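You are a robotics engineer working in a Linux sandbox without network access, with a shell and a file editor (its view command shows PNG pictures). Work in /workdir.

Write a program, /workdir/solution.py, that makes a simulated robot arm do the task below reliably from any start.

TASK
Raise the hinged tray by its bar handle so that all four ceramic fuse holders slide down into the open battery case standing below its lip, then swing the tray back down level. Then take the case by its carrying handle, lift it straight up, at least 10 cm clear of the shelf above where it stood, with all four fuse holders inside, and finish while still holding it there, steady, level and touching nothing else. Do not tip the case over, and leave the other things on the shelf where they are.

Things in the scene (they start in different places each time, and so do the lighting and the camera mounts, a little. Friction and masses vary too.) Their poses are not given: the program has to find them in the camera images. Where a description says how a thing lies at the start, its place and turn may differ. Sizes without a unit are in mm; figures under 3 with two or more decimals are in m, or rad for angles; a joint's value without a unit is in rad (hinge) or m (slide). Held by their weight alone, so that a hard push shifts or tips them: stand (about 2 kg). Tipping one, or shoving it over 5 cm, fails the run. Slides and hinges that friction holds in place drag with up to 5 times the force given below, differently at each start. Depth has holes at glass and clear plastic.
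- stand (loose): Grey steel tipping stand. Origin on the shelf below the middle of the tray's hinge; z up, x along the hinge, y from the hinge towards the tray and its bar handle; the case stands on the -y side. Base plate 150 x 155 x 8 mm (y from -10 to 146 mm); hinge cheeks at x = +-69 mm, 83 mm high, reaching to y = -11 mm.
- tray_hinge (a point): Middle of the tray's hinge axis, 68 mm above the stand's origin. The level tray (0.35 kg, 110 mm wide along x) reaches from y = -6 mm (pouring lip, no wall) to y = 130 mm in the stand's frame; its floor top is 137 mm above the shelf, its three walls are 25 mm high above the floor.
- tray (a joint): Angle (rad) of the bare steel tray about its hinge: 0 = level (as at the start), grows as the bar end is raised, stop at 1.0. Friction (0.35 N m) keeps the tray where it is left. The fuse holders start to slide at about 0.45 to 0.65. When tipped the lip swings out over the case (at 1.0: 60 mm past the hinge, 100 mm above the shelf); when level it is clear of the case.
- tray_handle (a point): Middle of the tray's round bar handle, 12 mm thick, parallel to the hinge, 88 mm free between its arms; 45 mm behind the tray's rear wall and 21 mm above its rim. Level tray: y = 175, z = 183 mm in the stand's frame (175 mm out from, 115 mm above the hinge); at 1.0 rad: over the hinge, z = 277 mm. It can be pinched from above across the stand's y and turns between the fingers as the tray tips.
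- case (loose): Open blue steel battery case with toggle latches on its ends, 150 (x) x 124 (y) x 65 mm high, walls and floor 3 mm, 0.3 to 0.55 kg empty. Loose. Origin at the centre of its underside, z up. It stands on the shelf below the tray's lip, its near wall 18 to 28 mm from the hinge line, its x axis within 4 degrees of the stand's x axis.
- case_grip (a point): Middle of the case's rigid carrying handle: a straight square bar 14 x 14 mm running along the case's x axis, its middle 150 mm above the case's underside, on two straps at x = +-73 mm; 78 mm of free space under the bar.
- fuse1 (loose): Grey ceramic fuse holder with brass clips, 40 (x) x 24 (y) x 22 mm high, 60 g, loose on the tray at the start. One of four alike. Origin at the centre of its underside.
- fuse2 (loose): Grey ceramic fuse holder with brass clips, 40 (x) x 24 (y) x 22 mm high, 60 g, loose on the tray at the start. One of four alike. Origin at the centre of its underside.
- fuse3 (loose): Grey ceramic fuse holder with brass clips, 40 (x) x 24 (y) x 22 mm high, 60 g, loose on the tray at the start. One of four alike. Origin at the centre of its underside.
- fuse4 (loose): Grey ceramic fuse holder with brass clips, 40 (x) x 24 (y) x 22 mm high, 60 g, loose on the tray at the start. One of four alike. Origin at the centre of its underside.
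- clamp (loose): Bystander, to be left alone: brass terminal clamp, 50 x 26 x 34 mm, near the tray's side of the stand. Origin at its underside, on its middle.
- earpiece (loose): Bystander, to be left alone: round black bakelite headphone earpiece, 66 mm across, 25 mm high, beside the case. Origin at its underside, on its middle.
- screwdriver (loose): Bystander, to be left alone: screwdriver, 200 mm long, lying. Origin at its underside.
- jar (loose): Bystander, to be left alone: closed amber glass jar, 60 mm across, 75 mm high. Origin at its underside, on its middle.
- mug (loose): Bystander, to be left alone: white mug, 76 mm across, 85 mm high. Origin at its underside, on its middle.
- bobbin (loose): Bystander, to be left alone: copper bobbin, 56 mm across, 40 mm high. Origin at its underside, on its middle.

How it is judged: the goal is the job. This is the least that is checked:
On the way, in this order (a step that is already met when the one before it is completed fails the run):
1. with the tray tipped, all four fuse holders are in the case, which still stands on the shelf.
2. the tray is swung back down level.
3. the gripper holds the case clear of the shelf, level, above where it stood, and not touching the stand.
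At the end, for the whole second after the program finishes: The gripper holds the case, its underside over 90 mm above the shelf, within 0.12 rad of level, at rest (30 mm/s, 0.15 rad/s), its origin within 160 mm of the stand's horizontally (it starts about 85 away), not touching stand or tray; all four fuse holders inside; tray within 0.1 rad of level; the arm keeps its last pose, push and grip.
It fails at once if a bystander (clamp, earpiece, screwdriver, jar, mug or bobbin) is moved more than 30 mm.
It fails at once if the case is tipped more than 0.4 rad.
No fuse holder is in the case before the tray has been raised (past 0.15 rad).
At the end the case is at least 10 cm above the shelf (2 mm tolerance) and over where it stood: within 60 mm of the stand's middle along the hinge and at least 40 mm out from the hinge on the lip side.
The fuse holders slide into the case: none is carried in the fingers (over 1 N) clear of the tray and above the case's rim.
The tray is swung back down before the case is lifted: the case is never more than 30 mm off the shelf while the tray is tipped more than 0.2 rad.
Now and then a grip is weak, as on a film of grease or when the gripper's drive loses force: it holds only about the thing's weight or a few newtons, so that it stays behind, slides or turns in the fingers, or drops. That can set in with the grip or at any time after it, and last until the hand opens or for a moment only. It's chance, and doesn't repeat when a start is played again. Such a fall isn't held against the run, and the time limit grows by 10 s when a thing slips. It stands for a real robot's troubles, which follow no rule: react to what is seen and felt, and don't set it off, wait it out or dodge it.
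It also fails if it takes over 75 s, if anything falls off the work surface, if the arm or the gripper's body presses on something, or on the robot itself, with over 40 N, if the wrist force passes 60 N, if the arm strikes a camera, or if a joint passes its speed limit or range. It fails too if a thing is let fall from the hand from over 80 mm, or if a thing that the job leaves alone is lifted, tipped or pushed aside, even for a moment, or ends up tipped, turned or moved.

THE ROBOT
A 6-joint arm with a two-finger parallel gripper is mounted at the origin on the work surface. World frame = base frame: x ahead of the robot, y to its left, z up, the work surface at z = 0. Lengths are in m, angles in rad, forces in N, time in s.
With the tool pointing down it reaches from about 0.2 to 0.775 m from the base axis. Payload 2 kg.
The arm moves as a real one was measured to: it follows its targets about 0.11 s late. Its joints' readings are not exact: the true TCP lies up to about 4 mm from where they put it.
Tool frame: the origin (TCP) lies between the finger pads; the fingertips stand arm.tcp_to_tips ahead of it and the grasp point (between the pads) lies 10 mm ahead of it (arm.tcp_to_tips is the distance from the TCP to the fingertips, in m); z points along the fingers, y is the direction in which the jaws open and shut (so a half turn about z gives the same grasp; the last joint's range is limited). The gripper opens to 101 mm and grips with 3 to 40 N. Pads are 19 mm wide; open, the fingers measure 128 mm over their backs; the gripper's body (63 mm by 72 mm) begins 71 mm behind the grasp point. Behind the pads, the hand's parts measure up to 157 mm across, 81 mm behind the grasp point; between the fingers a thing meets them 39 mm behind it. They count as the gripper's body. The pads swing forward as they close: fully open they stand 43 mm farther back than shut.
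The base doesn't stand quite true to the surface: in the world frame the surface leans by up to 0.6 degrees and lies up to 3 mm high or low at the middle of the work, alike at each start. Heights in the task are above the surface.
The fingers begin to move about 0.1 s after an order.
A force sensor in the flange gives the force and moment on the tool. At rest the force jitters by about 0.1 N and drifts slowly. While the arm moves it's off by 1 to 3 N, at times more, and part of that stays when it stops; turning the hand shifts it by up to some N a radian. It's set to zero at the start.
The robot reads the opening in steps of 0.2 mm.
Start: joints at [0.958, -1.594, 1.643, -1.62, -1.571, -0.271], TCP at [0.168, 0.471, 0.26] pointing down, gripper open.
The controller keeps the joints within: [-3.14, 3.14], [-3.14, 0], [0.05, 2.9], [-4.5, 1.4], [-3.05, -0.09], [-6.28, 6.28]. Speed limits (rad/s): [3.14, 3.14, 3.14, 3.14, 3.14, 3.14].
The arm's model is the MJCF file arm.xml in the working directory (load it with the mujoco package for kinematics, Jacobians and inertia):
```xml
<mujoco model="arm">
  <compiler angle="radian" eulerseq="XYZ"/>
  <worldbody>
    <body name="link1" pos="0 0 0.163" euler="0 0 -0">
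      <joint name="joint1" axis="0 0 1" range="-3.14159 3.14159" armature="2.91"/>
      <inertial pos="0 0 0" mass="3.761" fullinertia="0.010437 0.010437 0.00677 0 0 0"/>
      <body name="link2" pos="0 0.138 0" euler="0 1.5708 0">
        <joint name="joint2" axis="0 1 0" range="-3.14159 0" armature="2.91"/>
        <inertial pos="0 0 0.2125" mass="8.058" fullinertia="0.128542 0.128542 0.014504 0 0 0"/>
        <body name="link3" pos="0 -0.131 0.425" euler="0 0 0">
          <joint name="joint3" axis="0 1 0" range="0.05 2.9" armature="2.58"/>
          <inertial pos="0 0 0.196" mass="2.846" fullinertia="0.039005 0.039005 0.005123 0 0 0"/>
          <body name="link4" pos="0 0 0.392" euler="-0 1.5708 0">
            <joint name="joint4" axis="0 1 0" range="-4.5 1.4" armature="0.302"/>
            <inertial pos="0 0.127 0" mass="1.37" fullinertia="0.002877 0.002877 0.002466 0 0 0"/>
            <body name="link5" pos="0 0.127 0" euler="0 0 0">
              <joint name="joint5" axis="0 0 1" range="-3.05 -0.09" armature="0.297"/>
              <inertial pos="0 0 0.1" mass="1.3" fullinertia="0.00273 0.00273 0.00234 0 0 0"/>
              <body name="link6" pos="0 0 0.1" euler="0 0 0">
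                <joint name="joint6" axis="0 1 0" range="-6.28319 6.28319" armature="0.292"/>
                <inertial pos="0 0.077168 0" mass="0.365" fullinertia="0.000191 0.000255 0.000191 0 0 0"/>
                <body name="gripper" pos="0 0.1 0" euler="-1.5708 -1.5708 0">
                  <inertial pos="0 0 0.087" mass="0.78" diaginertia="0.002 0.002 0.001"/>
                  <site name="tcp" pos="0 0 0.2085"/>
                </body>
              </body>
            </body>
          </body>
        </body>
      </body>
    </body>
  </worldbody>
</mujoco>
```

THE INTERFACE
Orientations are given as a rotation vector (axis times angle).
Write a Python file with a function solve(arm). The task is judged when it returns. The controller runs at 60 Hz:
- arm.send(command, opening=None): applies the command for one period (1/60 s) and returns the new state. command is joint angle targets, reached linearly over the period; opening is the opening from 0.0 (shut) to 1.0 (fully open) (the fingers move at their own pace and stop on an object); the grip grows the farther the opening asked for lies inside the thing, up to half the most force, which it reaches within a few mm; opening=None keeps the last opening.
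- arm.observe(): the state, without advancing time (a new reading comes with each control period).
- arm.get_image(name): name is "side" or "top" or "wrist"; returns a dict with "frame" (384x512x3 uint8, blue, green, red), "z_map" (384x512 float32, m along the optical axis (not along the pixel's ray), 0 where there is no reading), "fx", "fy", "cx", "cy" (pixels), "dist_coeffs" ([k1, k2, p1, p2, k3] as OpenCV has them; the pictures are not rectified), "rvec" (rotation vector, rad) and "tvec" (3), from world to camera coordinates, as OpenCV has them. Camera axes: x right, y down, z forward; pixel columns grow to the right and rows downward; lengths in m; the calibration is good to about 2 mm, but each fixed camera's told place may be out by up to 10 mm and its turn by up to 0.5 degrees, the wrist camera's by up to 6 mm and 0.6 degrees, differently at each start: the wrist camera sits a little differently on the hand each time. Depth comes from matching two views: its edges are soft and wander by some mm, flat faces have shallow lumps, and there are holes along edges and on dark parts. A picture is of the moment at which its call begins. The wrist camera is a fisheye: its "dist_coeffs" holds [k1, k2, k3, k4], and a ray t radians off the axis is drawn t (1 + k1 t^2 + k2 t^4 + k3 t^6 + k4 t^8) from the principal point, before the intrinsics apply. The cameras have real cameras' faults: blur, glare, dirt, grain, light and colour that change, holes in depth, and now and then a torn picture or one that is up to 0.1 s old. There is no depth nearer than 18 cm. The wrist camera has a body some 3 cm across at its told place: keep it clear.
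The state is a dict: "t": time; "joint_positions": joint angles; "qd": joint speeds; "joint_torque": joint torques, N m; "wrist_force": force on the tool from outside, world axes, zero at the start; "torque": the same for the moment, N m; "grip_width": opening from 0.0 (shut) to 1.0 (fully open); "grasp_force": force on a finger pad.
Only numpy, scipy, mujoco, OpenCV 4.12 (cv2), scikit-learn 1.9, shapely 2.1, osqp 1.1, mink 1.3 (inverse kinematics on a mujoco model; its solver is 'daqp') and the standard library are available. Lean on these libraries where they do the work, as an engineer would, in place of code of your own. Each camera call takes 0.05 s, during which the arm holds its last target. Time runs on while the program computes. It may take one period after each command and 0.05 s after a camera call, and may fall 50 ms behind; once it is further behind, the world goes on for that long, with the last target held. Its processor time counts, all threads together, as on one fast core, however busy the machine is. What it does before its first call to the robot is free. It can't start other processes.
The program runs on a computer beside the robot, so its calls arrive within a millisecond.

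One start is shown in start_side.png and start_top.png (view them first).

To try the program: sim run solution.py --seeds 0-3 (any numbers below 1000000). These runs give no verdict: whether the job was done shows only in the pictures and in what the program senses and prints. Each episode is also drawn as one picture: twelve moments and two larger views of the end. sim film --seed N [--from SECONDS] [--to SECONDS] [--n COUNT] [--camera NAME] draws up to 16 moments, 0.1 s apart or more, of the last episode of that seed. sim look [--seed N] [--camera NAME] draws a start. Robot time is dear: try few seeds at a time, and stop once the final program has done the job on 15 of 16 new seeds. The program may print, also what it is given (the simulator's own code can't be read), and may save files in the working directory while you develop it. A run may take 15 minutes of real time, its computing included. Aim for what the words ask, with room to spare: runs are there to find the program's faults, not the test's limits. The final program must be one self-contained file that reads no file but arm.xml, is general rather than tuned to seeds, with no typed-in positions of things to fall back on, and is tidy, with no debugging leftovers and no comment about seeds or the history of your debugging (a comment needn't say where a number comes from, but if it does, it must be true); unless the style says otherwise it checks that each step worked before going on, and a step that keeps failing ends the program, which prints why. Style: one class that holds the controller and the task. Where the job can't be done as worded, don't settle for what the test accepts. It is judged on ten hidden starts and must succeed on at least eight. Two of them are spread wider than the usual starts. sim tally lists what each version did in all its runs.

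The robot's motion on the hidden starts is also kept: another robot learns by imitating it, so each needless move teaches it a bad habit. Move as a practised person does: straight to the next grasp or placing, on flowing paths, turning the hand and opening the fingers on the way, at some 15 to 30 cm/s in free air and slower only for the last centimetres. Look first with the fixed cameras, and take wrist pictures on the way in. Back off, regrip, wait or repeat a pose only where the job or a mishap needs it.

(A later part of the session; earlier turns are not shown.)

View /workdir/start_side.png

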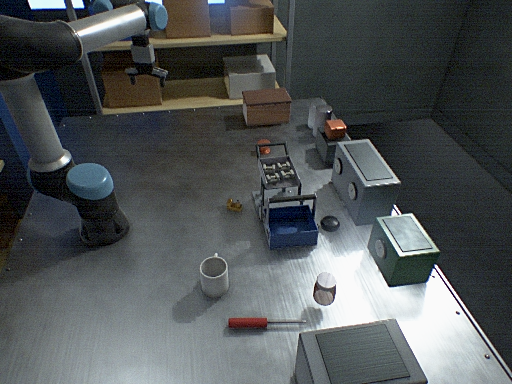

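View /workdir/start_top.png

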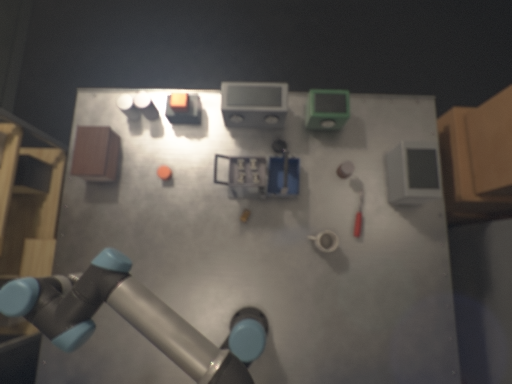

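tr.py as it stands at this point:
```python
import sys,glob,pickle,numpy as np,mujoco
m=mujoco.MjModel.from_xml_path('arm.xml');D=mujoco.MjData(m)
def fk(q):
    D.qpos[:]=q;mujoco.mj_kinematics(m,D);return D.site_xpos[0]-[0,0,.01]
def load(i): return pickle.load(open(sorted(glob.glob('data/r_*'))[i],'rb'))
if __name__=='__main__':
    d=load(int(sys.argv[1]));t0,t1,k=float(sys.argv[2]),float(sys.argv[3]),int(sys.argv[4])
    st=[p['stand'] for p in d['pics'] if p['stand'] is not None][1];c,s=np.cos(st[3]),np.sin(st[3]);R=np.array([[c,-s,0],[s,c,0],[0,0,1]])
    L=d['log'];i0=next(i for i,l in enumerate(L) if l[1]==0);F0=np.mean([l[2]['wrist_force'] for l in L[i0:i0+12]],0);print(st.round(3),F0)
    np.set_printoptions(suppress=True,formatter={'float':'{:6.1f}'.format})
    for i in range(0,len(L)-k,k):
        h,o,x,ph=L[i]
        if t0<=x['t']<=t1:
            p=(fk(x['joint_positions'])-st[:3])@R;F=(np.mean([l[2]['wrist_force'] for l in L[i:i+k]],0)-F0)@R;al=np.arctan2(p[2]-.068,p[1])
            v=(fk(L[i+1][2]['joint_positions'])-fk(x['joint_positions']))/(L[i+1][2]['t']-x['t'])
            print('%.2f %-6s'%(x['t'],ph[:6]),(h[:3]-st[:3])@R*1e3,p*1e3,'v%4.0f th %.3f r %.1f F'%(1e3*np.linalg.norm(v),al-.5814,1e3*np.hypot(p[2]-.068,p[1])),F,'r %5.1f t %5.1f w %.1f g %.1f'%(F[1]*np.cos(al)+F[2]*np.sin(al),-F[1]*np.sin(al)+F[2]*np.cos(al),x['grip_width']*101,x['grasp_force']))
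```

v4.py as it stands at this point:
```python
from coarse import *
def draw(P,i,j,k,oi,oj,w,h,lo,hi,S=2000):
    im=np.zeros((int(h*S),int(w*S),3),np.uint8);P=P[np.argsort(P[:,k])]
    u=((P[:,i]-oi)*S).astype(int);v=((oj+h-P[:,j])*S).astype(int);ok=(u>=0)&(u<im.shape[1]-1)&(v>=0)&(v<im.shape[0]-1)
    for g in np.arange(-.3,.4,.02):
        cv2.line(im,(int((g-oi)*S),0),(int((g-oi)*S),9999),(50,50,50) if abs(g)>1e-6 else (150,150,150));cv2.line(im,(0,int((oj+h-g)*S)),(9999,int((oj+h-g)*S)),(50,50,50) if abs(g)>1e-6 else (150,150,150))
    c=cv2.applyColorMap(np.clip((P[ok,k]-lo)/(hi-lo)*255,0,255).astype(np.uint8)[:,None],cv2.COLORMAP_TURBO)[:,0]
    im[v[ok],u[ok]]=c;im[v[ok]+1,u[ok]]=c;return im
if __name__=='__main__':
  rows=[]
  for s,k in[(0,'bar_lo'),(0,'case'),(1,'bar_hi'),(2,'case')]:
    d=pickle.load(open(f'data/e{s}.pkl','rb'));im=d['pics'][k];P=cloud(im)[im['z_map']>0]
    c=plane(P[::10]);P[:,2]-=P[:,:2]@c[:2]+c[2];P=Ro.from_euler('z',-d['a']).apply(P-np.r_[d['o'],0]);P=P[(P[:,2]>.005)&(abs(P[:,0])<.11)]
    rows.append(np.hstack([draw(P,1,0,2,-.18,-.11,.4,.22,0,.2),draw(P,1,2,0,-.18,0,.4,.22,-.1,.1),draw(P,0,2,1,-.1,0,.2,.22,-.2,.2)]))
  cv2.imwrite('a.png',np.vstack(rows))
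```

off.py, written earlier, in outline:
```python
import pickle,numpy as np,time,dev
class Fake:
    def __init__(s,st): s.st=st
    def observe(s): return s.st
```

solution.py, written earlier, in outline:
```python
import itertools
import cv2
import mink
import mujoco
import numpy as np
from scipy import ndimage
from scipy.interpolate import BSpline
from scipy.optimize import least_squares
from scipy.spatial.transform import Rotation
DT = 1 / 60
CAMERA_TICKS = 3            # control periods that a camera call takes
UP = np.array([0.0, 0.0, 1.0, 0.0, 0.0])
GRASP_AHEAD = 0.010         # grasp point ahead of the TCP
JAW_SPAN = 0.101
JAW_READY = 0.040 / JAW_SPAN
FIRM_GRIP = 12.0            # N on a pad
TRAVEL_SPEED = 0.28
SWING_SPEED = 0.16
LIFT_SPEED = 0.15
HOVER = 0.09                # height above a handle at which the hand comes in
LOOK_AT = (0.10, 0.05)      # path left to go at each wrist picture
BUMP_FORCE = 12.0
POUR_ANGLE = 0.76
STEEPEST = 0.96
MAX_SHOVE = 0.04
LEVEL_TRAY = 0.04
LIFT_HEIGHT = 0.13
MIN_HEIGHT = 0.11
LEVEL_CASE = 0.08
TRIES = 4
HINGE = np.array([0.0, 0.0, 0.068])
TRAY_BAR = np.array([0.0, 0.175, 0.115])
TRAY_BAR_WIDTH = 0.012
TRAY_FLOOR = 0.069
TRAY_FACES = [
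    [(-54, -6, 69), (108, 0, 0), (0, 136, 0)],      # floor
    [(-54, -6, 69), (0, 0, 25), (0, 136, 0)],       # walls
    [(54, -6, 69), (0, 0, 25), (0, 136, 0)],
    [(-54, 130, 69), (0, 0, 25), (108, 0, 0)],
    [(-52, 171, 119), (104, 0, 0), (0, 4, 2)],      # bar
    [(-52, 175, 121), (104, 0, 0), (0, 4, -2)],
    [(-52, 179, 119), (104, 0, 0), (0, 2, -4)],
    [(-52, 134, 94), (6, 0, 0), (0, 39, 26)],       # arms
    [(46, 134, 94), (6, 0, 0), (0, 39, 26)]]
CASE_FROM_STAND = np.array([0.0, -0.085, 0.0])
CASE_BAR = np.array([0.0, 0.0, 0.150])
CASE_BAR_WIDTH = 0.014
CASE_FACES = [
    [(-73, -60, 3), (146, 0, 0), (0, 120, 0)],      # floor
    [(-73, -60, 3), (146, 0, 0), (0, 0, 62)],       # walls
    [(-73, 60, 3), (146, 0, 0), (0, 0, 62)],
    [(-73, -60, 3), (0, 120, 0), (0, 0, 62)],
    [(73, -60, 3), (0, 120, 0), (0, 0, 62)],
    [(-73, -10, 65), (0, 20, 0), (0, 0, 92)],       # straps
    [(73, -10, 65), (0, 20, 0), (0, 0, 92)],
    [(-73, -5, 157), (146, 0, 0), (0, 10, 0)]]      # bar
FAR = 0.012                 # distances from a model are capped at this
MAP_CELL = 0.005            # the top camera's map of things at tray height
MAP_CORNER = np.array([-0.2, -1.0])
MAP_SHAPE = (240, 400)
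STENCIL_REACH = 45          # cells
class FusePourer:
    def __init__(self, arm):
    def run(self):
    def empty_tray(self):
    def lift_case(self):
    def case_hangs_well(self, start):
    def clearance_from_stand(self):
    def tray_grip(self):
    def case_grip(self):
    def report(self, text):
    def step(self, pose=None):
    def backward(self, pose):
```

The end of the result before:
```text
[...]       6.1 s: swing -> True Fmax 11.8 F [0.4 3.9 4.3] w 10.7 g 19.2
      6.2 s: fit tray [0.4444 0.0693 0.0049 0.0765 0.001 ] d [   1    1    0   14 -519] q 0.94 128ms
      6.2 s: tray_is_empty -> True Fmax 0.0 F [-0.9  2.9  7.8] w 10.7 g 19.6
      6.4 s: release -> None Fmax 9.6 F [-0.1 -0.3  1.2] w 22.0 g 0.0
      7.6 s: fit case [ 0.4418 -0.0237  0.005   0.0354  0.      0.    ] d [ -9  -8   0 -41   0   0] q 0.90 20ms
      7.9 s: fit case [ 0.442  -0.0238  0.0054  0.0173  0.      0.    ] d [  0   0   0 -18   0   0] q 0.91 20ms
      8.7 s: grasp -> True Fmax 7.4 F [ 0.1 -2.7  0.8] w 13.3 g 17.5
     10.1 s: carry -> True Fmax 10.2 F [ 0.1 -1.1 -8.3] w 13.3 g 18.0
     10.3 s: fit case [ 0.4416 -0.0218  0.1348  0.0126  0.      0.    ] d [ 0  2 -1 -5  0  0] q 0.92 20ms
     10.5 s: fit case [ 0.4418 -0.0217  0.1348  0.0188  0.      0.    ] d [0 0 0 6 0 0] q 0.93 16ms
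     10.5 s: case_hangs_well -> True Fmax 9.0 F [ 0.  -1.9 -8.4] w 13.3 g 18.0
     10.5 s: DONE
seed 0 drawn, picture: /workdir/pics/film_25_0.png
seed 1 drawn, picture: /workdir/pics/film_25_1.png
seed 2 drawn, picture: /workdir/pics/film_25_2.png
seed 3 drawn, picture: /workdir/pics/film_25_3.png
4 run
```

```bash
cd /workdir; cat > ls.py <<'E'
from tr import *
for i in range(len(glob.glob('data/r_*'))):
    d=load(i);st=[p['stand'] for p in d['pics'] if p['stand'] is not None];print(i,st[1].round(3) if len(st)>1 else None,round(d['log'][-1][2]['t'],2))
E
python ls.py; for i in 0 1 2 3; do python - <<E
from tr import *
d=load($i)
if d['log'][-1][2]['t']>13:
  import os;os.system('python tr.py $i 9.3 10 2|cut -c1-12,33-70,85-;python tr.py $i 12.1 15 2|cut -c1-12,33-70,85-; python tr.py $i 3.1 7 5')
E
done
cat > v7.py <<'E'
from v4 import *
from tr import load
import sys
rows=[]
for i in map(int,sys.argv[1:]):
    d=load(i);W=[p for p in d['pics'] if p['n']=='wrist'];ps=[W[3],W[-4],W[-3],W[-1]]
    rows+=[np.hstack([(255*(p['im']['frame']/255)**.6).astype(np.uint8) for p in ps]),np.hstack([hm(p['im'],*r) for p,r in zip(ps,[(0,.3),(0,.08),(0,.08),(.13,.21)])])]
cv2.imwrite('a.png',np.vstack([r[:300] for r in rows]))
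E
python v7.py 0 1 2 3
```

View /workdir/a.png

View /workdir/pics/film_25_0.png

```text
0 [ 0.468  0.168  0.003  0.149 -0.003] 10.3
1 [0.444 0.07  0.005 0.058 0.001] 10.53
2 [ 0.594 -0.041  0.002  0.12  -0.001] 11.1
3 [ 0.447 -0.049  0.006 -0.601 -0.003] 14.07
[ 0.447 -0.0003] [ 4.07445949 -7.59058716 -0.37033
9.30 bar_sh 1] [   5.0  -86.9  149.2] v   3 th 1.8  -0.7   -4.1    2.6] r   4.7 t   0.9 w 18.1 g 0.0
9.33 bar_sh 1] [   5.1  -87.1  149.2] v  10 th 1.8   0.9   -0.7    3.6] r   3.0 t  -2.2 w 13.9 g 3.0
9.37 carry  1] [   5.3  -87.0  149.4] v   1 th 1.8  -1.0    0.1    5.2] r   3.4 t  -3.8 w 13.3 g 18.4
9.40 carry  1] [   5.2  -87.0  149.4] v   0 th 1.8  -0.9   -0.0    5.1] r   3.5 t  -3.7 w 13.3 g 18.4
9.43 carry  3] [   5.2  -87.0  149.4] v   0 th 1.8  -0.6   -0.1    4.3] r   3.0 t  -3.0 w 13.3 g 18.3
9.47 carry  8] [   5.2  -87.0  149.4] v   2 th 1.8   0.9   -0.1    1.3] r   0.9 t  -0.9 w 13.3 g 18.0
9.50 carry  7] [   5.2  -87.0  149.4] v   5 th 1.8   0.5    0.1   -3.0] r  -2.1 t   2.1 w 13.3 g 17.4
9.53 carry  9] [   5.0  -87.0  149.5] v  11 th 1.8   0.3    0.4   -3.6] r  -2.7 t   2.4 w 13.3 g 17.8
9.57 carry  6] [   4.9  -87.0  149.9] v  22 th 1.8  -0.1   -0.2   -3.1] r  -2.0 t   2.4 w 13.3 g 17.5
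9.60 carry  9] [   4.8  -87.0  150.8] v  34 th 1.8   0.5   -0.3   -2.9] r  -1.8 t   2.3 w 13.3 g 17.5
9.63 carry  6] [   4.8  -87.0  152.0] v  47 th 1.7   0.3   -0.8   -3.4] r  -1.8 t   3.0 w 13.3 g 17.5
9.67 carry  9] [   4.8  -87.0  153.7] v  62 th 1.7   0.2   -1.1   -3.2] r  -1.5 t   3.1 w 13.1 g 17.5
9.70 carry  7] [   4.8  -87.0  155.9] v  76 th 1.7  -0.4   -0.6   -4.4] r  -2.7 t   3.5 w 13.1 g 17.5
9.73 carry  8] [   4.8  -87.0  158.6] v  91 th 1.7  -0.2   -0.7   -4.0] r  -2.4 t   3.3 w 12.9 g 17.5
9.77 carry  3] [   4.8  -87.0  161.7] v 105 th 1.7  -1.0   -0.6   -3.6] r  -2.2 t   2.8 w 12.9 g 17.5
9.80 carry  1] [   4.8  -87.0  165.3] v 117 th 1.7  -0.2    0.3   -3.6] r  -2.9 t   2.1 w 12.7 g 17.5
9.83 carry  1] [   4.9  -87.0  169.3] v 130 th 1.6  -0.4    0.1   -1.3] r  -1.0 t   0.8 w 11.9 g 16.4
9.87 releas 6] [   5.0  -87.0  173.8] v 139 th 1.6  -0.8   -1.0   -0.6] r   0.1 t   1.2 w 5.2 g 0.0
9.90 releas 6] [   5.1  -87.0  178.3] v 117 th 1.6  -1.1    0.1    1.0] r   0.8 t  -0.7 w 0.6 g 0.0
9.93 releas 6] [   5.3  -87.0  181.9] v  75 th 1.6  -1.1   -0.4    0.8] r   0.9 t  -0.2 w 0.0 g 0.0
9.97 releas 6] [   5.4  -87.0  184.1] v  42 th 1.6  -1.2   -1.0    0.1] r   0.7 t   0.7 w 1.2 g 0.0
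10.00 releas.6] [   5.4  -87.0  185.3] v  22 th 1.[  -1.1   -0.6   -0.3] r   0.1 t   0.6 w 5.2 g 0.0
[ 0.447 -0.0003] [ 4.07445949 -7.59058716 -0.37033
12.12 bar_sh.2] [   5.2  -85.7  149.5] v   5 th 1.[  -0.3   -0.0   -0.0] r   0.0 t   0.0 w 22.2 g 0.0
12.15 bar_sh.2] [   5.2  -85.7  149.4] v   2 th 1.[  -0.6   -0.8    1.9] r   1.9 t  -0.8 w 18.1 g 0.0
12.18 bar_sh.2] [   5.3  -85.9  149.4] v  10 th 1.[   0.4   -1.9    3.3] r   3.7 t  -1.1 w 13.9 g 2.5
12.22 carry .2] [   5.4  -85.8  149.5] v   1 th 1.[  -1.9   -0.7    5.1] r   4.1 t  -3.2 w 13.3 g 18.4
12.25 carry .3] [   5.4  -85.8  149.5] v   0 th 1.[  -1.7   -0.9    5.1] r   4.2 t  -3.1 w 13.3 g 18.3
12.28 carry .5] [   5.4  -85.8  149.5] v   1 th 1.[  -1.5   -0.8    4.0] r   3.3 t  -2.4 w 13.3 g 18.2
12.32 carry .0] [   5.4  -85.8  149.5] v   2 th 1.[  -0.1   -0.5    1.2] r   1.2 t  -0.6 w 13.3 g 17.9
12.35 carry .8] [   5.3  -85.8  149.6] v   5 th 1.[  -0.0    0.1   -2.8] r  -1.9 t   2.0 w 13.3 g 17.3
12.38 carry .1] [   5.2  -85.8  149.7] v  10 th 1.[  -1.2   -0.6   -5.4] r  -3.3 t   4.3 w 13.3 g 17.6
12.42 carry .8] [   5.0  -85.8  150.0] v  20 th 1.[  -1.2    0.1   -6.4] r  -4.5 t   4.6 w 13.3 g 17.7
12.45 carry .0] [   4.9  -85.7  150.8] v  33 th 1.[  -1.2    0.6   -6.0] r  -4.6 t   3.9 w 13.3 g 17.7
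12.48 carry .8] [   4.8  -85.7  152.0] v  47 th 1.[  -0.3    0.8   -5.9] r  -4.7 t   3.6 w 13.3 g 17.7
12.52 carry .1] [   4.8  -85.8  153.7] v  62 th 1.[  -1.1    0.7   -6.5] r  -5.1 t   4.1 w 13.3 g 17.8
12.55 carry .8] [   4.8  -85.8  155.9] v  76 th 1.[  -1.0    0.9   -5.9] r  -4.9 t   3.5 w 13.3 g 17.8
12.58 carry .0] [   4.8  -85.8  158.5] v  91 th 1.[  -0.4    1.0   -6.2] r  -5.2 t   3.5 w 13.3 g 17.8
12.62 carry .5] [   4.8  -85.8  161.7] v 105 th 1.[  -1.5   -0.3   -5.6] r  -3.9 t   4.0 w 13.3 g 17.8
12.65 carry .3] [   4.8  -85.9  165.3] v 117 th 1.[  -0.7   -0.4   -6.5] r  -4.6 t   4.6 w 13.3 g 17.8
12.68 carry .2] [   4.9  -85.9  169.3] v 128 th 1.[  -0.2   -1.1   -6.3] r  -4.1 t   4.9 w 13.3 g 17.8
12.72 carry .2] [   4.9  -86.0  173.7] v 138 th 1.[  -0.7   -0.9   -6.1] r  -4.1 t   4.5 w 13.3 g 17.8
12.75 carry .2] [   5.0  -86.0  178.3] v 142 th 1.[  -1.2   -0.5   -5.3] r  -3.8 t   3.7 w 13.3 g 17.8
12.78 carry .2] [   5.0  -86.1  183.1] v 145 th 1.[  -1.1   -0.1   -5.6] r  -4.5 t   3.4 w 13.3 g 17.8
12.82 carry .2] [   5.0  -86.2  188.0] v 149 th 1.[  -0.8   -0.9   -5.4] r  -3.9 t   3.9 w 13.3 g 17.8
12.85 carry .2] [   5.1  -86.2  192.9] v 149 th 1.[  -1.0   -0.7   -5.5] r  -4.1 t   3.7 w 13.3 g 17.8
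12.88 carry .2] [   5.1  -86.3  197.9] v 149 th 1.[  -1.2   -0.2   -5.9] r  -4.8 t   3.4 w 13.3 g 17.8
12.92 carry .2] [   5.1  -86.3  202.9] v 150 th 1.[  -0.2   -0.8   -6.0] r  -4.6 t   3.9 w 13.3 g 17.8
12.95 carry .2] [   5.1  -86.4  207.9] v 149 th 1.[   0.3   -0.6   -4.6] r  -3.6 t   2.9 w 13.3 g 17.8
12.98 carry .2] [   5.1  -86.4  212.8] v 150 th 1.[   0.2   -0.5   -5.2] r  -4.2 t   3.1 w 13.3 g 17.8
13.02 carry .2] [   5.1  -86.5  217.8] v 151 th 1.[   0.7   -0.7   -6.0] r  -4.8 t   3.6 w 13.3 g 17.8
13.05 carry .2] [   5.1  -86.6  222.8] v 150 th 1.[  -0.1    0.4   -5.3] r  -4.8 t   2.2 w 13.3 g 17.8
13.08 carry .1] [   5.1  -86.6  227.8] v 149 th 1.[  -0.2    1.0   -5.7] r  -5.5 t   1.9 w 13.3 g 17.8
13.12 carry .9] [   5.1  -86.7  232.8] v 149 th 1.[  -1.0   -0.4   -5.0] r  -4.3 t   2.7 w 13.3 g 17.8
13.15 carry .4] [   5.1  -86.7  237.8] v 146 th 1.[  -0.4   -0.2   -5.2] r  -4.6 t   2.6 w 13.3 g 17.8
13.18 carry .7] [   5.2  -86.8  242.6] v 142 th 1.[  -0.6   -0.2   -4.8] r  -4.2 t   2.3 w 13.3 g 17.8
13.22 carry .6] [   5.2  -86.9  247.4] v 137 th 1.[  -0.5   -0.3   -5.4] r  -4.7 t   2.6 w 13.3 g 17.8
13.25 carry .2] [   5.2  -86.9  251.9] v 129 th 1.[  -1.1   -0.2   -5.7] r  -5.1 t   2.7 w 13.3 g 17.8
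13.28 carry .3] [   5.2  -87.0  256.1] v 120 th 1.[  -0.0   -0.4   -6.0] r  -5.3 t   2.9 w 13.3 g 17.8
13.32 carry .0] [   5.2  -87.0  260.0] v 111 th 1.[  -0.7   -0.5   -4.9] r  -4.3 t   2.5 w 13.3 g 17.8
13.35 carry .3] [   5.2  -87.0  263.6] v  98 th 1.[  -0.1    0.3   -5.0] r  -4.7 t   1.7 w 13.3 g 17.8
13.38 carry .2] [   5.2  -87.1  266.8] v  86 th 1.[  -0.7   -0.1   -5.5] r  -5.0 t   2.3 w 13.3 g 17.8
13.42 carry .6] [   5.2  -87.1  269.6] v  74 th 1.[  -1.4    0.3   -4.6] r  -4.4 t   1.5 w 13.3 g 17.8
13.45 carry .7] [   5.2  -87.1  271.9] v  61 th 1.[  -1.5   -0.1   -4.3] r  -4.0 t   1.8 w 13.3 g 17.8
13.48 carry .4] [   5.2  -87.2  273.9] v  49 th 1.[  -1.3   -0.0   -5.0] r  -4.6 t   2.0 w 13.3 g 17.8
13.52 carry .9] [   5.2  -87.2  275.4] v  38 th 1.[  -1.4    0.6   -5.2] r  -5.0 t   1.4 w 13.3 g 17.8
13.55 carry .1] [   5.2  -87.2  276.6] v  27 th 1.[  -0.9   -0.0   -5.4] r  -5.0 t   2.1 w 13.3 g 17.8
13.58 carry .2] [   5.2  -87.2  277.4] v  19 th 1.[   0.0   -0.3   -5.3] r  -4.8 t   2.3 w 13.3 g 17.8
13.62 carry .2] [   5.1  -87.2  278.0] v  12 th 1.[  -0.0   -0.5   -5.8] r  -5.1 t   2.7 w 13.3 g 17.8
13.65 case_h.2] [   5.1  -87.2  278.4] v   7 th 1.[   0.0   -0.6   -5.9] r  -5.3 t   2.8 w 13.3 g 17.8
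13.68 case_h.2] [   5.1  -87.2  278.6] v   4 th 1.[   0.2   -0.4   -5.8] r  -5.2 t   2.6 w 13.3 g 17.8
13.72 case_h.2] [   5.1  -87.2  278.7] v   2 th 1.[   0.1   -0.3   -5.9] r  -5.3 t   2.6 w 13.3 g 17.8
13.75 case_h.2] [   5.1  -87.2  278.7] v   1 th 1.[   0.1   -0.4   -5.8] r  -5.3 t   2.6 w 13.3 g 17.8
13.78 case_h.2] [   5.1  -87.2  278.8] v   5 th 1.[  -0.0   -0.4   -2.3] r  -2.0 t   1.2 w 13.3 g 18.2
13.82 case_h.2] [   5.2  -87.2  278.9] v   3 th 1.[  -0.1   -0.1   -4.0] r  -3.6 t   1.6 w 13.1 g 17.3
13.90 case_h.2] [   5.1  -87.2  278.8] v   2 th 1.[  -0.9   -0.7   -5.4] r  -4.7 t   2.7 w 12.5 g 26.3
13.93 case_h.2] [   5.0  -87.2  278.8] v   1 th 1.[  -1.0   -0.7   -5.3] r  -4.7 t   2.7 w 12.5 g 26.3
13.97 case_h.2] [   5.1  -87.3  278.8] v   1 th 1.[  -0.8   -0.4   -5.2] r  -4.7 t   2.4 w 12.5 g 26.3
14.00 case_h.2] [   5.1  -87.2  278.8] v   0 th 1.[  -0.6    0.1   -5.3] r  -5.0 t   1.9 w 12.5 g 26.3
14.03 case_h.2] [   5.1  -87.2  278.8] v   1 th 1.[  -1.1   -0.1   -5.4] r  -5.0 t   2.2 w 12.5 g 26.3
[ 0.447 -0.049  0.006 -0.601 -0.003] [ 4.07445949 -7.59058716 -0.37033456]
3.13 bar_sh [   0.2  175.3  182.6] [   0.2  175.3  182.8] v   2 th -0.002 r 209.5 F [  -0.2    0.5    0.8] r   0.8 t   0.4 w 18.1 g 0.0
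3.22 swing  [   0.2  175.3  182.7] [   0.2  175.5  182.9] v   1 th -0.002 r 209.7 F [  -0.8    0.4    2.5] r   1.7 t   1.9 w 10.7 g 17.6
3.30 swing  [   0.2  175.0  183.1] [   0.2  175.4  182.9] v   1 th -0.002 r 209.7 F [   0.3    1.5   -0.3] r   1.1 t  -1.1 w 10.7 g 17.6
3.38 swing  [   0.2  173.6  185.2] [   0.2  175.3  183.1] v  11 th -0.000 r 209.7 F [  -0.5    3.5   -5.9] r  -0.3 t  -6.9 w 10.7 g 17.6
3.47 swing  [   0.2  170.4  189.8] [  -0.2  174.0  184.3] v  44 th 0.008 r 209.3 F [  -0.9    4.6   -6.8] r   0.0 t  -8.2 w 10.7 g 17.6
3.55 swing  [   0.3  165.0  197.0] [  -0.2  171.0  188.3] v  83 th 0.032 r 209.0 F [  -0.4    3.3   -7.3] r  -1.5 t  -7.8 w 10.7 g 17.6
3.63 swing  [   0.3  157.5  206.1] [  -0.2  165.7  194.7] v 122 th 0.071 r 208.6 F [  -1.3    3.5   -6.7] r  -1.3 t  -7.4 w 10.7 g 17.6
3.72 swing  [   0.3  148.5  215.7] [  -0.2  158.2  203.1] v 152 th 0.125 r 208.0 F [  -0.9    3.1   -6.1] r  -1.6 t  -6.7 w 10.7 g 17.6
3.80 swing  [   0.4  138.8  224.8] [  -0.2  149.0  212.3] v 162 th 0.188 r 207.4 F [  -0.3    3.2   -5.8] r  -1.8 t  -6.4 w 10.7 g 17.7
3.88 swing  [   0.4  128.5  233.3] [  -0.1  138.8  221.3] v 164 th 0.254 r 206.8 F [  -1.4    2.6   -7.6] r  -3.9 t  -7.0 w 10.7 g 17.7
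3.97 swing  [   0.5  117.7  241.2] [  -0.1  128.0  229.7] v 165 th 0.320 r 206.2 F [  -2.7    2.2   -6.8] r  -3.9 t  -5.9 w 10.7 g 17.7
4.05 swing  [   0.5  106.4  248.3] [  -0.2  116.6  237.4] v 164 th 0.386 r 205.6 F [  -0.6    1.2   -7.1] r  -5.2 t  -5.1 w 10.7 g 17.7
4.13 swing  [   0.6   94.8  254.6] [  -0.2  104.8  244.3] v 163 th 0.453 r 205.1 F [  -0.6    0.4   -7.6] r  -6.3 t  -4.2 w 10.7 g 17.8
4.22 swing  [   0.6   83.6  259.9] [  -0.2   92.9  250.5] v 160 th 0.519 r 204.8 F [  -0.9    1.2   -7.2] r  -5.8 t  -4.3 w 10.7 g 17.8
4.30 swing  [   0.7   73.2  264.1] [  -0.1   81.1  255.7] v 147 th 0.582 r 204.5 F [  -1.7    1.7   -7.8] r  -6.5 t  -4.6 w 10.7 g 17.8
4.38 swing  [   0.7   64.4  267.2] [  -0.0   70.2  260.0] v 129 th 0.639 r 204.4 F [  -2.3    2.1   -8.0] r  -6.8 t  -4.7 w 10.7 g 17.8
4.47 swing  [   0.7   57.5  269.3] [   0.1   60.6  263.0] v 107 th 0.688 r 204.2 F [  -1.6    2.1   -9.7] r  -8.6 t  -4.9 w 10.7 g 17.8
4.55 swing  [   0.7   52.6  270.6] [   0.2   52.9  265.1] v  81 th 0.727 r 204.1 F [  -0.7    1.7  -11.1] r -10.3 t  -4.5 w 10.5 g 17.9
4.63 swing  [   0.8   49.7  271.3] [   0.3   47.2  266.4] v  55 th 0.756 r 204.0 F [  -0.5    0.7  -12.7] r -12.2 t  -3.6 w 10.5 g 17.9
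4.72 swing  [   0.8   48.2  271.7] [   0.3   43.5  267.1] v  32 th 0.774 r 203.8 F [  -0.3    0.2  -14.0] r -13.6 t  -3.2 w 10.5 g 18.0
4.80 swing  [   0.8   47.8  271.8] [   0.3   41.5  267.5] v  15 th 0.784 r 203.7 F [  -0.2    0.4  -15.3] r -14.9 t  -3.5 w 10.5 g 18.1
4.88 swing  [   0.8   47.8  271.8] [   0.2   40.7  267.6] v   4 th 0.788 r 203.7 F [  -0.2    0.9  -15.8] r -15.3 t  -4.0 w 10.5 g 18.1
4.97 swing  [   0.8   47.8  271.8] [   0.2   40.4  267.6] v   1 th 0.789 r 203.7 F [  -0.3    0.6  -16.2] r -15.8 t  -3.8 w 10.5 g 18.1
5.05 swing  [   0.8   47.8  271.8] [   0.2   40.4  267.6] v   0 th 0.790 r 203.7 F [  -0.1    0.1  -16.2] r -15.9 t  -3.4 w 10.5 g 18.1
5.23 swing  [   0.8   48.1  271.7] [   0.2   40.4  267.6] v   2 th 0.790 r 203.7 F [  -0.4   -1.0  -15.0] r -14.9 t  -2.0 w 10.5 g 18.2
5.32 swing  [   0.8   50.1  271.2] [   0.2   40.7  267.6] v  12 th 0.788 r 203.7 F [  -0.9   -3.0   -9.9] r -10.3 t   0.9 w 10.5 g 18.6
5.40 swing  [   0.8   54.9  269.8] [   0.5   42.5  267.6] v  39 th 0.780 r 204.0 F [  -1.2   -5.6   -0.9] r  -2.1 t   5.3 w 10.5 g 19.3
5.48 swing  [   0.8   63.0  267.3] [   1.0   47.0  267.2] v  78 th 0.758 r 204.7 F [  -0.8   -4.9    5.5] r   4.3 t   6.1 w 10.5 g 19.9
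5.57 swing  [   0.8   73.8  263.4] [   1.1   54.6  265.5] v 117 th 0.720 r 204.9 F [  -0.6   -3.6    8.6] r   7.3 t   5.7 w 10.5 g 20.0
5.65 swing  [   0.8   86.0  258.2] [   1.1   65.0  262.6] v 147 th 0.667 r 205.2 F [   2.5   -1.2   12.0] r  11.0 t   5.0 w 10.5 g 20.2
5.73 swing  [   0.7   98.0  252.0] [   1.2   77.3  258.5] v 162 th 0.604 r 205.6 F [   4.3    0.4   14.3] r  13.4 t   5.0 w 10.5 g 20.4
5.82 swing  [   0.7  109.7  245.2] [   1.3   90.0  253.4] v 167 th 0.538 r 206.1 F [   5.0    2.3   15.6] r  15.1 t   4.8 w 10.5 g 20.7
5.90 swing  [   0.7  120.9  237.5] [   1.5  102.5  247.4] v 167 th 0.470 r 206.6 F [   5.6    5.3   18.1] r  18.3 t   4.4 w 10.5 g 20.9
5.98 swing  [   0.7  131.5  229.2] [   1.6  114.7  240.6] v 167 th 0.403 r 207.2 F [   3.7    8.1   18.4] r  19.7 t   3.5 w 10.5 g 21.1
6.07 swing  [   0.7  141.5  220.4] [   1.5  126.3  232.9] v 168 th 0.336 r 207.7 F [   0.5    8.3   16.5] r  18.1 t   3.4 w 10.5 g 21.0
6.15 swing  [   0.7  150.3  211.7] [   1.3  137.1  224.3] v 161 th 0.269 r 207.8 F [   0.4    7.0   14.9] r  15.8 t   4.6 w 10.5 g 20.8
6.23 swing  [   0.7  157.6  203.5] [   1.1  146.7  215.5] v 147 th 0.207 r 208.0 F [  -0.8    6.0   12.4] r  13.1 t   4.5 w 10.5 g 20.6
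6.32 swing  [   0.7  163.3  196.5] [   1.0  154.9  207.1] v 129 th 0.150 r 208.2 F [  -0.1    6.3   11.6] r  12.5 t   4.4 w 10.5 g 20.5
6.40 swing  [   0.7  167.4  191.0] [   1.0  161.5  199.8] v 103 th 0.103 r 208.4 F [  -0.7    6.6    9.5] r  11.1 t   3.2 w 10.5 g 20.4
6.48 swing  [   0.7  170.2  187.2] [   1.0  166.4  193.8] v  76 th 0.066 r 208.6 F [  -0.5    5.6    9.0] r   9.9 t   3.8 w 10.5 g 20.3
6.57 swing  [   0.7  171.7  184.9] [   1.0  169.8  189.5] v  51 th 0.040 r 208.8 F [  -0.4    6.3    8.8] r  10.2 t   3.5 w 10.5 g 20.3
6.65 swing  [   0.7  172.4  183.9] [   0.9  171.9  186.7] v  28 th 0.023 r 208.9 F [   0.2    7.1    8.6] r  10.7 t   3.0 w 10.5 g 20.3
6.73 swing  [   0.7  172.6  183.7] [   0.9  172.9  185.3] v  13 th 0.015 r 208.9 F [  -0.7    6.3    8.4] r   9.9 t   3.5 w 10.5 g 20.3
6.82 swing  [   0.7  172.6  183.7] [   0.9  173.3  184.8] v   3 th 0.012 r 208.9 F [  -1.0    6.2    8.3] r   9.8 t   3.4 w 10.5 g 20.3
6.95 releas [   0.7  172.6  183.7] [   1.0  173.3  184.6] v   0 th 0.011 r 208.9 F [  -1.4    6.2    8.4] r   9.8 t   3.5 w 10.5 g 20.2
```

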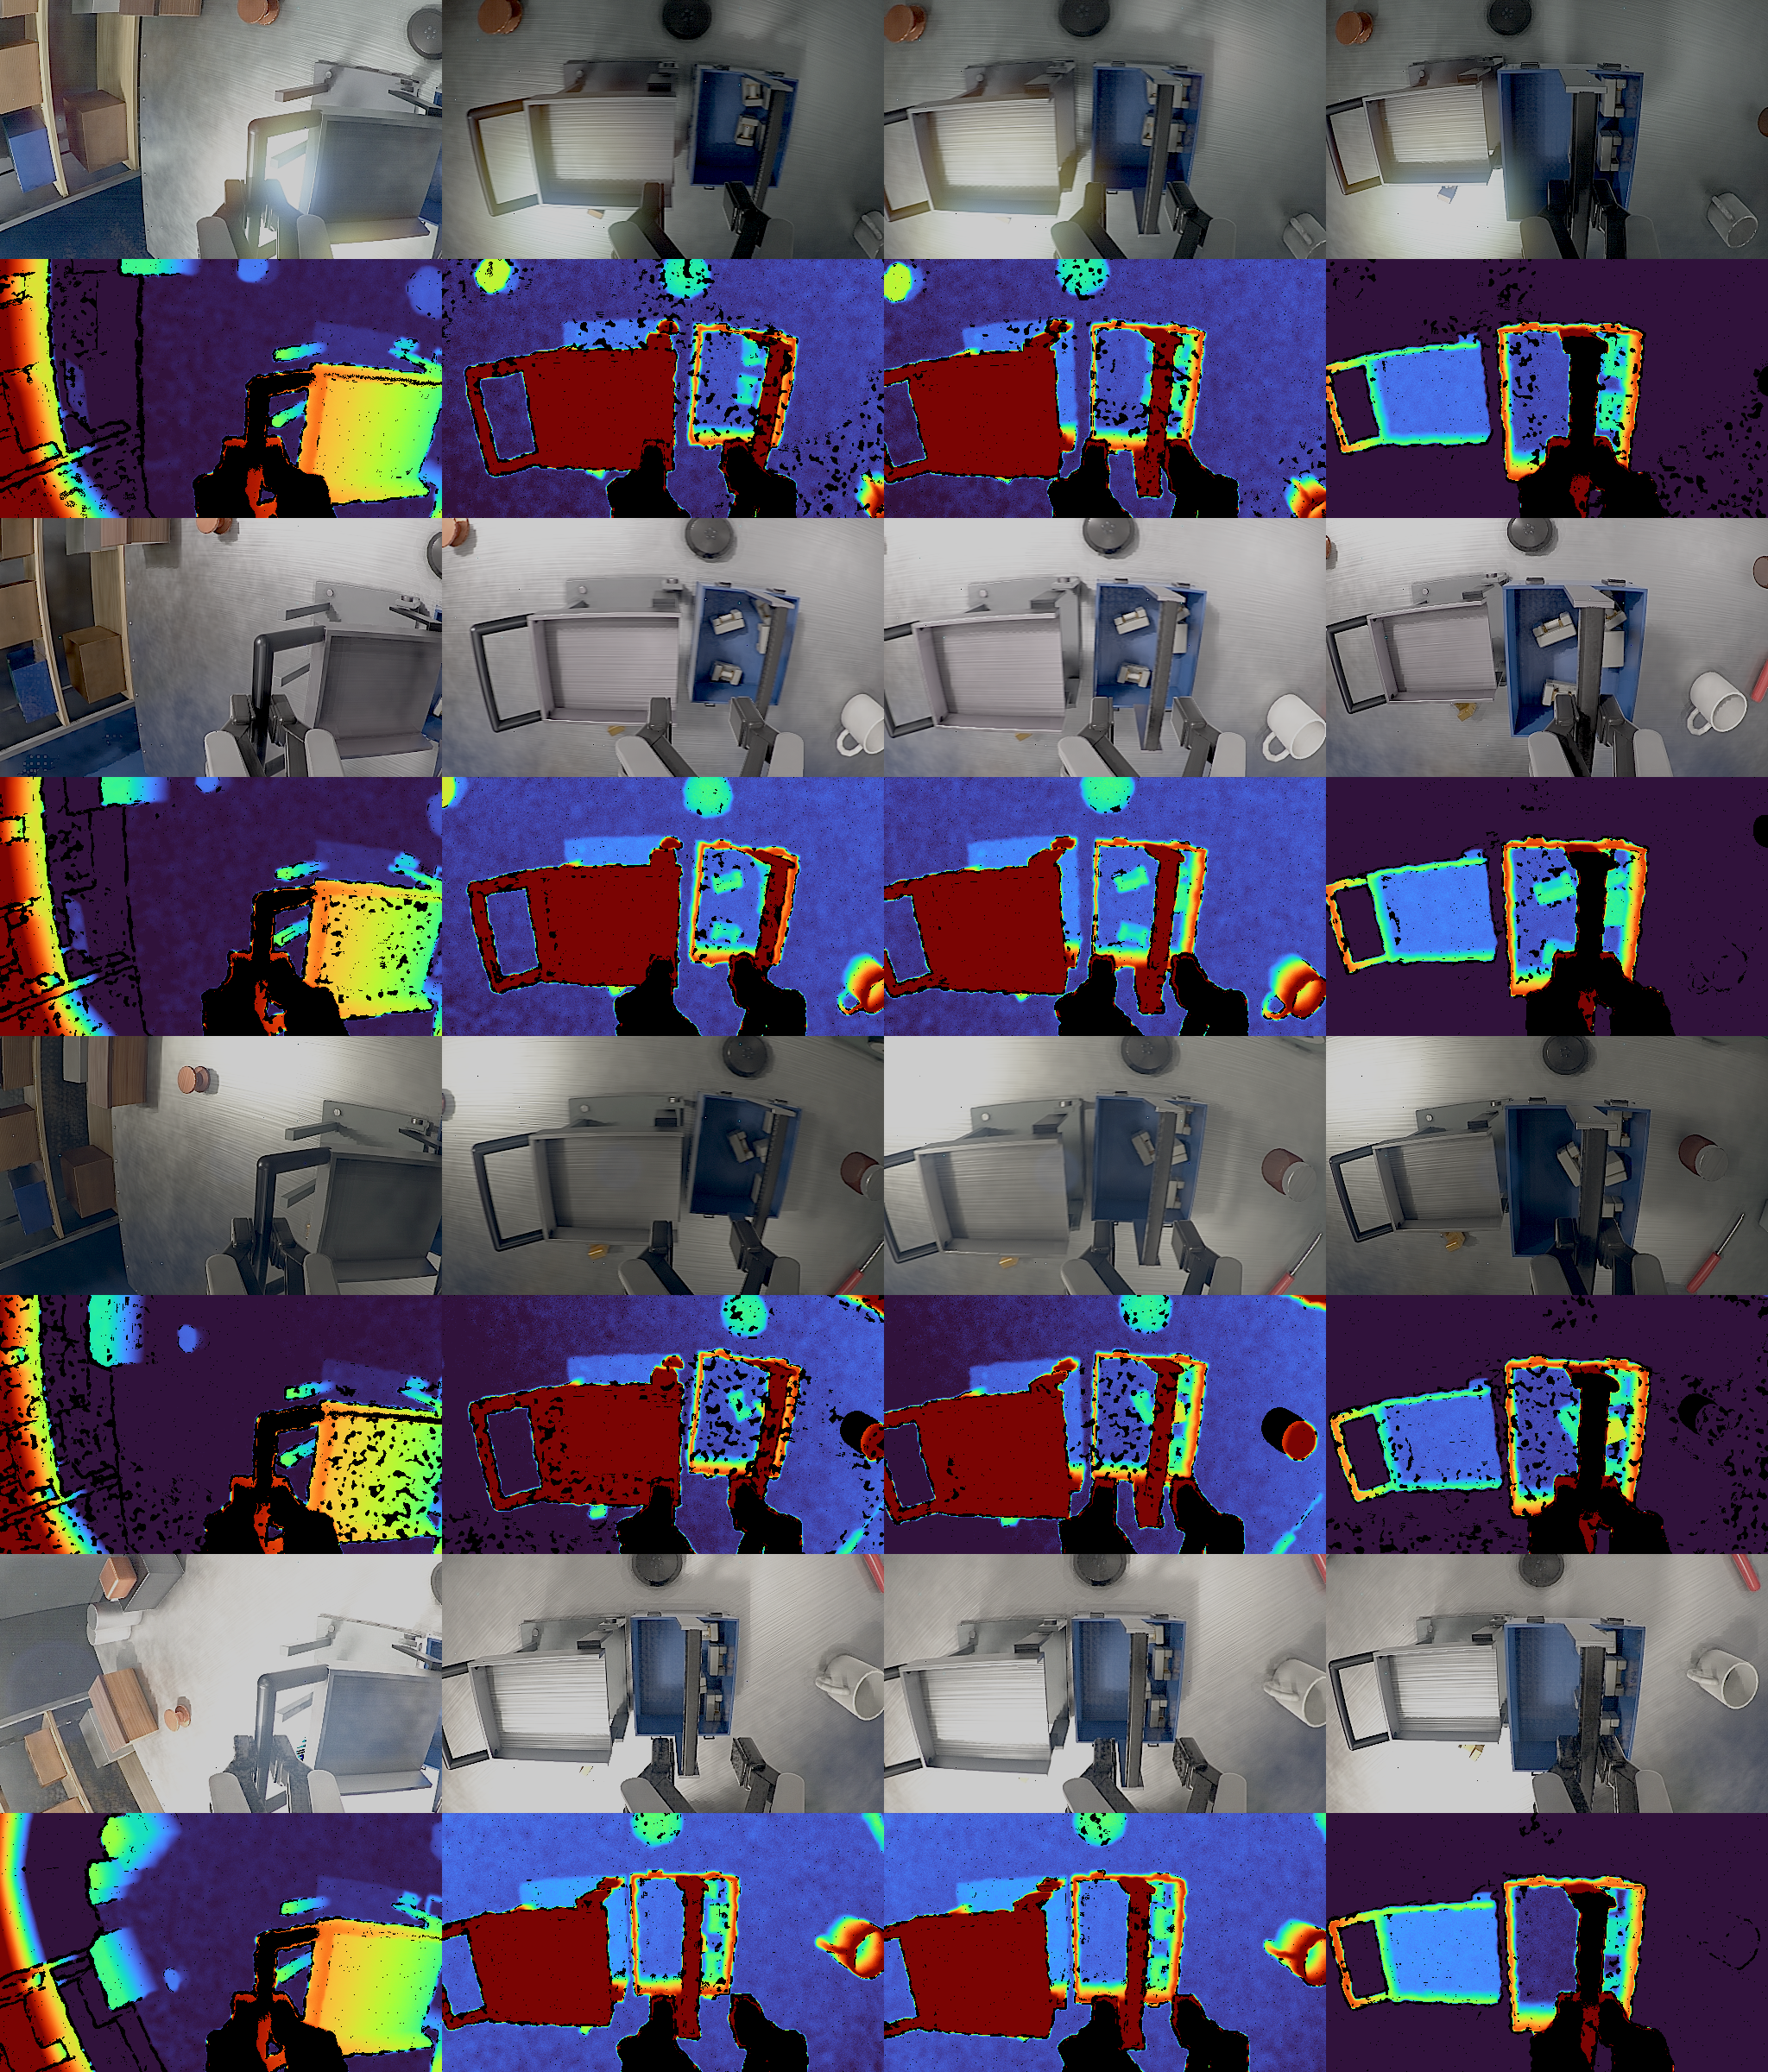

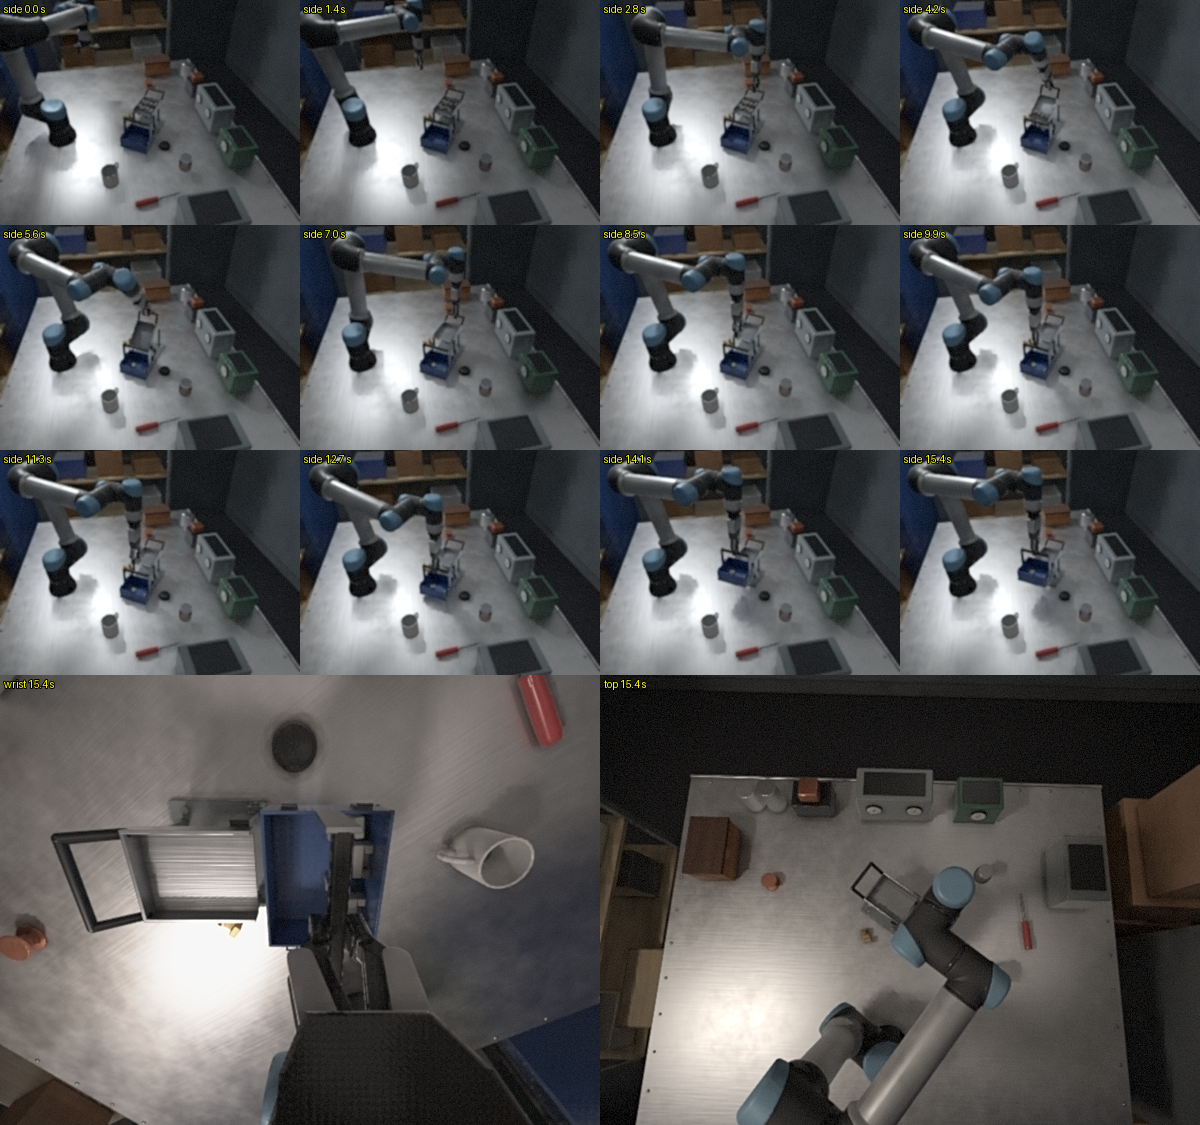

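```bash
cd /workdir; cat > lag.py <<'E'
import pickle,numpy as np
from scipy.optimize import least_squares
from scipy.signal import lfilter
L=pickle.load(open('data/e2.pkl','rb'))['log']
t=np.array([l[2]['t'] for l in L]);T=np.arange(t[0],t[-1],1/60);i=np.searchsorted(t,T+1e-4)-1
u=np.array([l[0][2] for l in L])[i];y=np.interp(T,t,[l[1][2] for l in L])
def f(p,u):
    x=np.interp(np.arange(len(u))-p[0],np.arange(len(u)),u-u[0])
    for a in p[1:]:x=lfilter([a],[1,a-1],x)
    return x+u[0]
r=least_squares(lambda p:(f(p,u)-y)*1e3,[2,.3,.4],bounds=([0,.01,.01],[8,1,1]));print(r.x,np.std(r.fun))
for name,seq in dict(plain=[0,0,0,0,1],skip=[0,0,0,0,4],lead1=[1,1,1,1,4],lead15=[1.5,1.5,1.5,1.5,4],lead2=[2,2,2,2,4],half=[1,1,1,1,3]).items():
    s=np.r_[np.arange(-60,0),seq,seq[-1]+np.arange(1,30)].astype(float);v=np.diff(f(r.x,s))[55:];print(name,v.min().round(2),v.max().round(2))
E
python lag.py
cat > off2.py <<'E'
from off import *
import solution as S,cv2
r=None
for sd in range(16):
    d=pickle.load(open(f'data/s{sd}.pkl','rb'));a=Fake(d['s']);r=r or dev.Dev(a);out=[]
    for name in('top','side'):
        a.im=d[name][0];r.arm=a;points=r.cloud(name,np.inf);points = points[(points[:, 0] > 0) & (np.hypot(points[:, 0], points[:, 1]) < 0.95)];plane=r.shelf_plane(points)
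        height = points[:, 2] - points[:, :2] @ plane[:2] - plane[2]
        cells = (points[(height > 0.115) & (height < 0.2), :2] - S.MAP_CORNER) / S.MAP_CELL
        raised = np.zeros(S.MAP_SHAPE, np.float32);raised[tuple(np.round(cells).astype(int).T)] = 1
        raised = cv2.morphologyEx(raised, cv2.MORPH_CLOSE, np.ones((3,3), np.uint8))
        m=sorted([(*cv2.minMaxLoc(cv2.matchTemplate(raised, st, cv2.TM_CCORR))[1::2], yaw) for yaw, st in r.stencils])[::-1]
        alt=next(x for x in m if abs(x[2]-m[0][2])>.6)
        out.append('%.2f %s %4.0f alt %.2f'%(m[0][0],((np.array(m[0][1][::-1])+45)*.005+S.MAP_CORNER).round(3),np.degrees(m[0][2]),alt[0]))
    print(sd,*out,sep=' | ')
E
python off2.py
```

```text
[2.64435391 0.3489568  0.34892208] 0.04050418841465263
plain 0.56 1.0
skip 0.66 1.14
lead1 0.77 1.09
lead15 0.81 1.16
lead2 0.85 1.23
half 0.73 1.09
0 | 0.75 [0.46 0.18]    6 alt 0.58 | 0.59 [ 0.5  -0.62]  -90 alt 0.59
1 | 0.71 [ 0.455 -0.045]  -36 alt 0.59 | 0.59 [ 0.495 -0.62 ]  -90 alt 0.58
2 | 0.71 [0.435 0.06 ]    0 alt 0.58 | 0.61 [ 0.505 -0.61 ]  -90 alt 0.60
3 | 0.71 [ 0.6   -0.035]    6 alt 0.60 | 0.68 [ 0.605 -0.03 ]    6 alt 0.59
4 | 0.70 [0.59  0.005]    0 alt 0.61 | 0.61 [ 0.705 -0.615]   90 alt 0.61
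5 | 0.64 [0.6   0.105]  -18 alt 0.56 | 0.58 [ 0.495 -0.625]  -90 alt 0.54
6 | 0.68 [0.535 0.145]    0 alt 0.57 | 0.58 [ 0.495 -0.615]  -90 alt 0.57
7 | 0.72 [0.62 0.11]   -6 alt 0.57 | 0.60 [ 0.505 -0.605]  -90 alt 0.60
8 | 0.74 [0.52 0.05]  -30 alt 0.56 | 0.53 [0.52 0.07]  -30 alt 0.53
9 | 0.77 [0.525 0.055]   -6 alt 0.59 | 0.60 [ 0.695 -0.6  ]   90 alt 0.57
10 | 0.70 [0.585 0.03 ]    0 alt 0.59 | 0.58 [0.59  0.055]    0 alt 0.57
11 | 0.69 [ 0.475 -0.065]  -12 alt 0.55 | 0.61 [ 0.49  -0.055]  -12 alt 0.58
12 | 0.69 [0.6  0.13]  -18 alt 0.55 | 0.58 [ 0.495 -0.62 ]  -90 alt 0.55
13 | 0.77 [0.505 0.17 ]    6 alt 0.58 | 0.60 [ 0.495 -0.615]  -90 alt 0.60
14 | 0.75 [ 0.52  -0.095]   12 alt 0.56 | 0.71 [ 0.51 -0.1 ]   12 alt 0.57
15 | 0.74 [0.58  0.035]   -6 alt 0.60 | 0.67 [0.585 0.045]    0 alt 0.59
```

```bash
cd /workdir; cat > off2.py <<'E'
from off import *
import solution as S,cv2,u
r=None;maps=[]
for sd in range(16):
    d=pickle.load(open(f'data/s{sd}.pkl','rb'));a=Fake(d['s']);r=r or dev.Dev(a)
    for name in('top','side'):
      for k in(0,1):
        a.im=d[name][k];r.arm=a;points=r.cloud(name,np.inf);points = points[(points[:, 0] > 0) & (np.hypot(points[:, 0], points[:, 1]) < 0.95)];plane=r.shelf_plane(points)
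        height = points[:, 2] - points[:, :2] @ plane[:2] - plane[2]
        cells = (points[(height > 0.115) & (height < 0.2), :2] - S.MAP_CORNER) / S.MAP_CELL
        raised = np.zeros(S.MAP_SHAPE, np.float32);raised[tuple(np.round(cells).astype(int).T)] = 1
        maps.append((sd,name,raised))
ref={}
for op in('close','dil'):
 for neg in(1,2,4):
  sts=[(y,np.where(s<0,s*neg,s)) for y,s in r.stencils];out={'top':[],'side':[]}
  for sd,name,raised in maps:
    raised = cv2.morphologyEx(raised, cv2.MORPH_CLOSE, np.ones((3,3), np.uint8)) if op=='close' else cv2.dilate(raised,np.ones((2,2),np.uint8))
    M=np.array([cv2.matchTemplate(raised, st, cv2.TM_CCORR) for y,st in sts]);b=np.unravel_index(M.argmax(),M.shape);b0=ref.setdefault(sd,b)
    sl=np.s_[max(b0[0]-4,0):b0[0]+5,b0[1]-8:b0[1]+9,b0[2]-8:b0[2]+9];good=M[sl].max();M[sl]=0;out[name].append((good,M.max()))
  for n,v in out.items(): v=np.array(v);print(op,neg,n,'true min %.2f mean %.2f  alt max %.2f  min margin %.2f'%(v[:,0].min(),v[:,0].mean(),v[:,1].max(),(v[:,0]-v[:,1]).min()))
E
python off2.py
```

```text
close 1 top true min 0.64 mean 0.72  alt max 0.62  min margin 0.08
close 1 side true min 0.39 mean 0.54  alt max 0.62  min margin -0.23
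close 2 top true min 0.63 mean 0.71  alt max 0.60  min margin 0.11
close 2 side true min 0.39 mean 0.54  alt max 0.53  min margin -0.09
close 4 top true min 0.61 mean 0.70  alt max 0.56  min margin 0.16
close 4 side true min 0.38 mean 0.52  alt max 0.51  min margin 0.03
dil 1 top true min 0.72 mean 0.81  alt max 0.58  min margin 0.19
dil 1 side true min 0.46 mean 0.57  alt max 0.60  min margin -0.13
dil 2 top true min 0.70 mean 0.79  alt max 0.52  min margin 0.24
dil 2 side true min 0.45 mean 0.54  alt max 0.46  min margin 0.03
dil 4 top true min 0.65 mean 0.76  alt max 0.42  min margin 0.35
dil 4 side true min 0.37 mean 0.48  alt max 0.42  min margin 0.07
```

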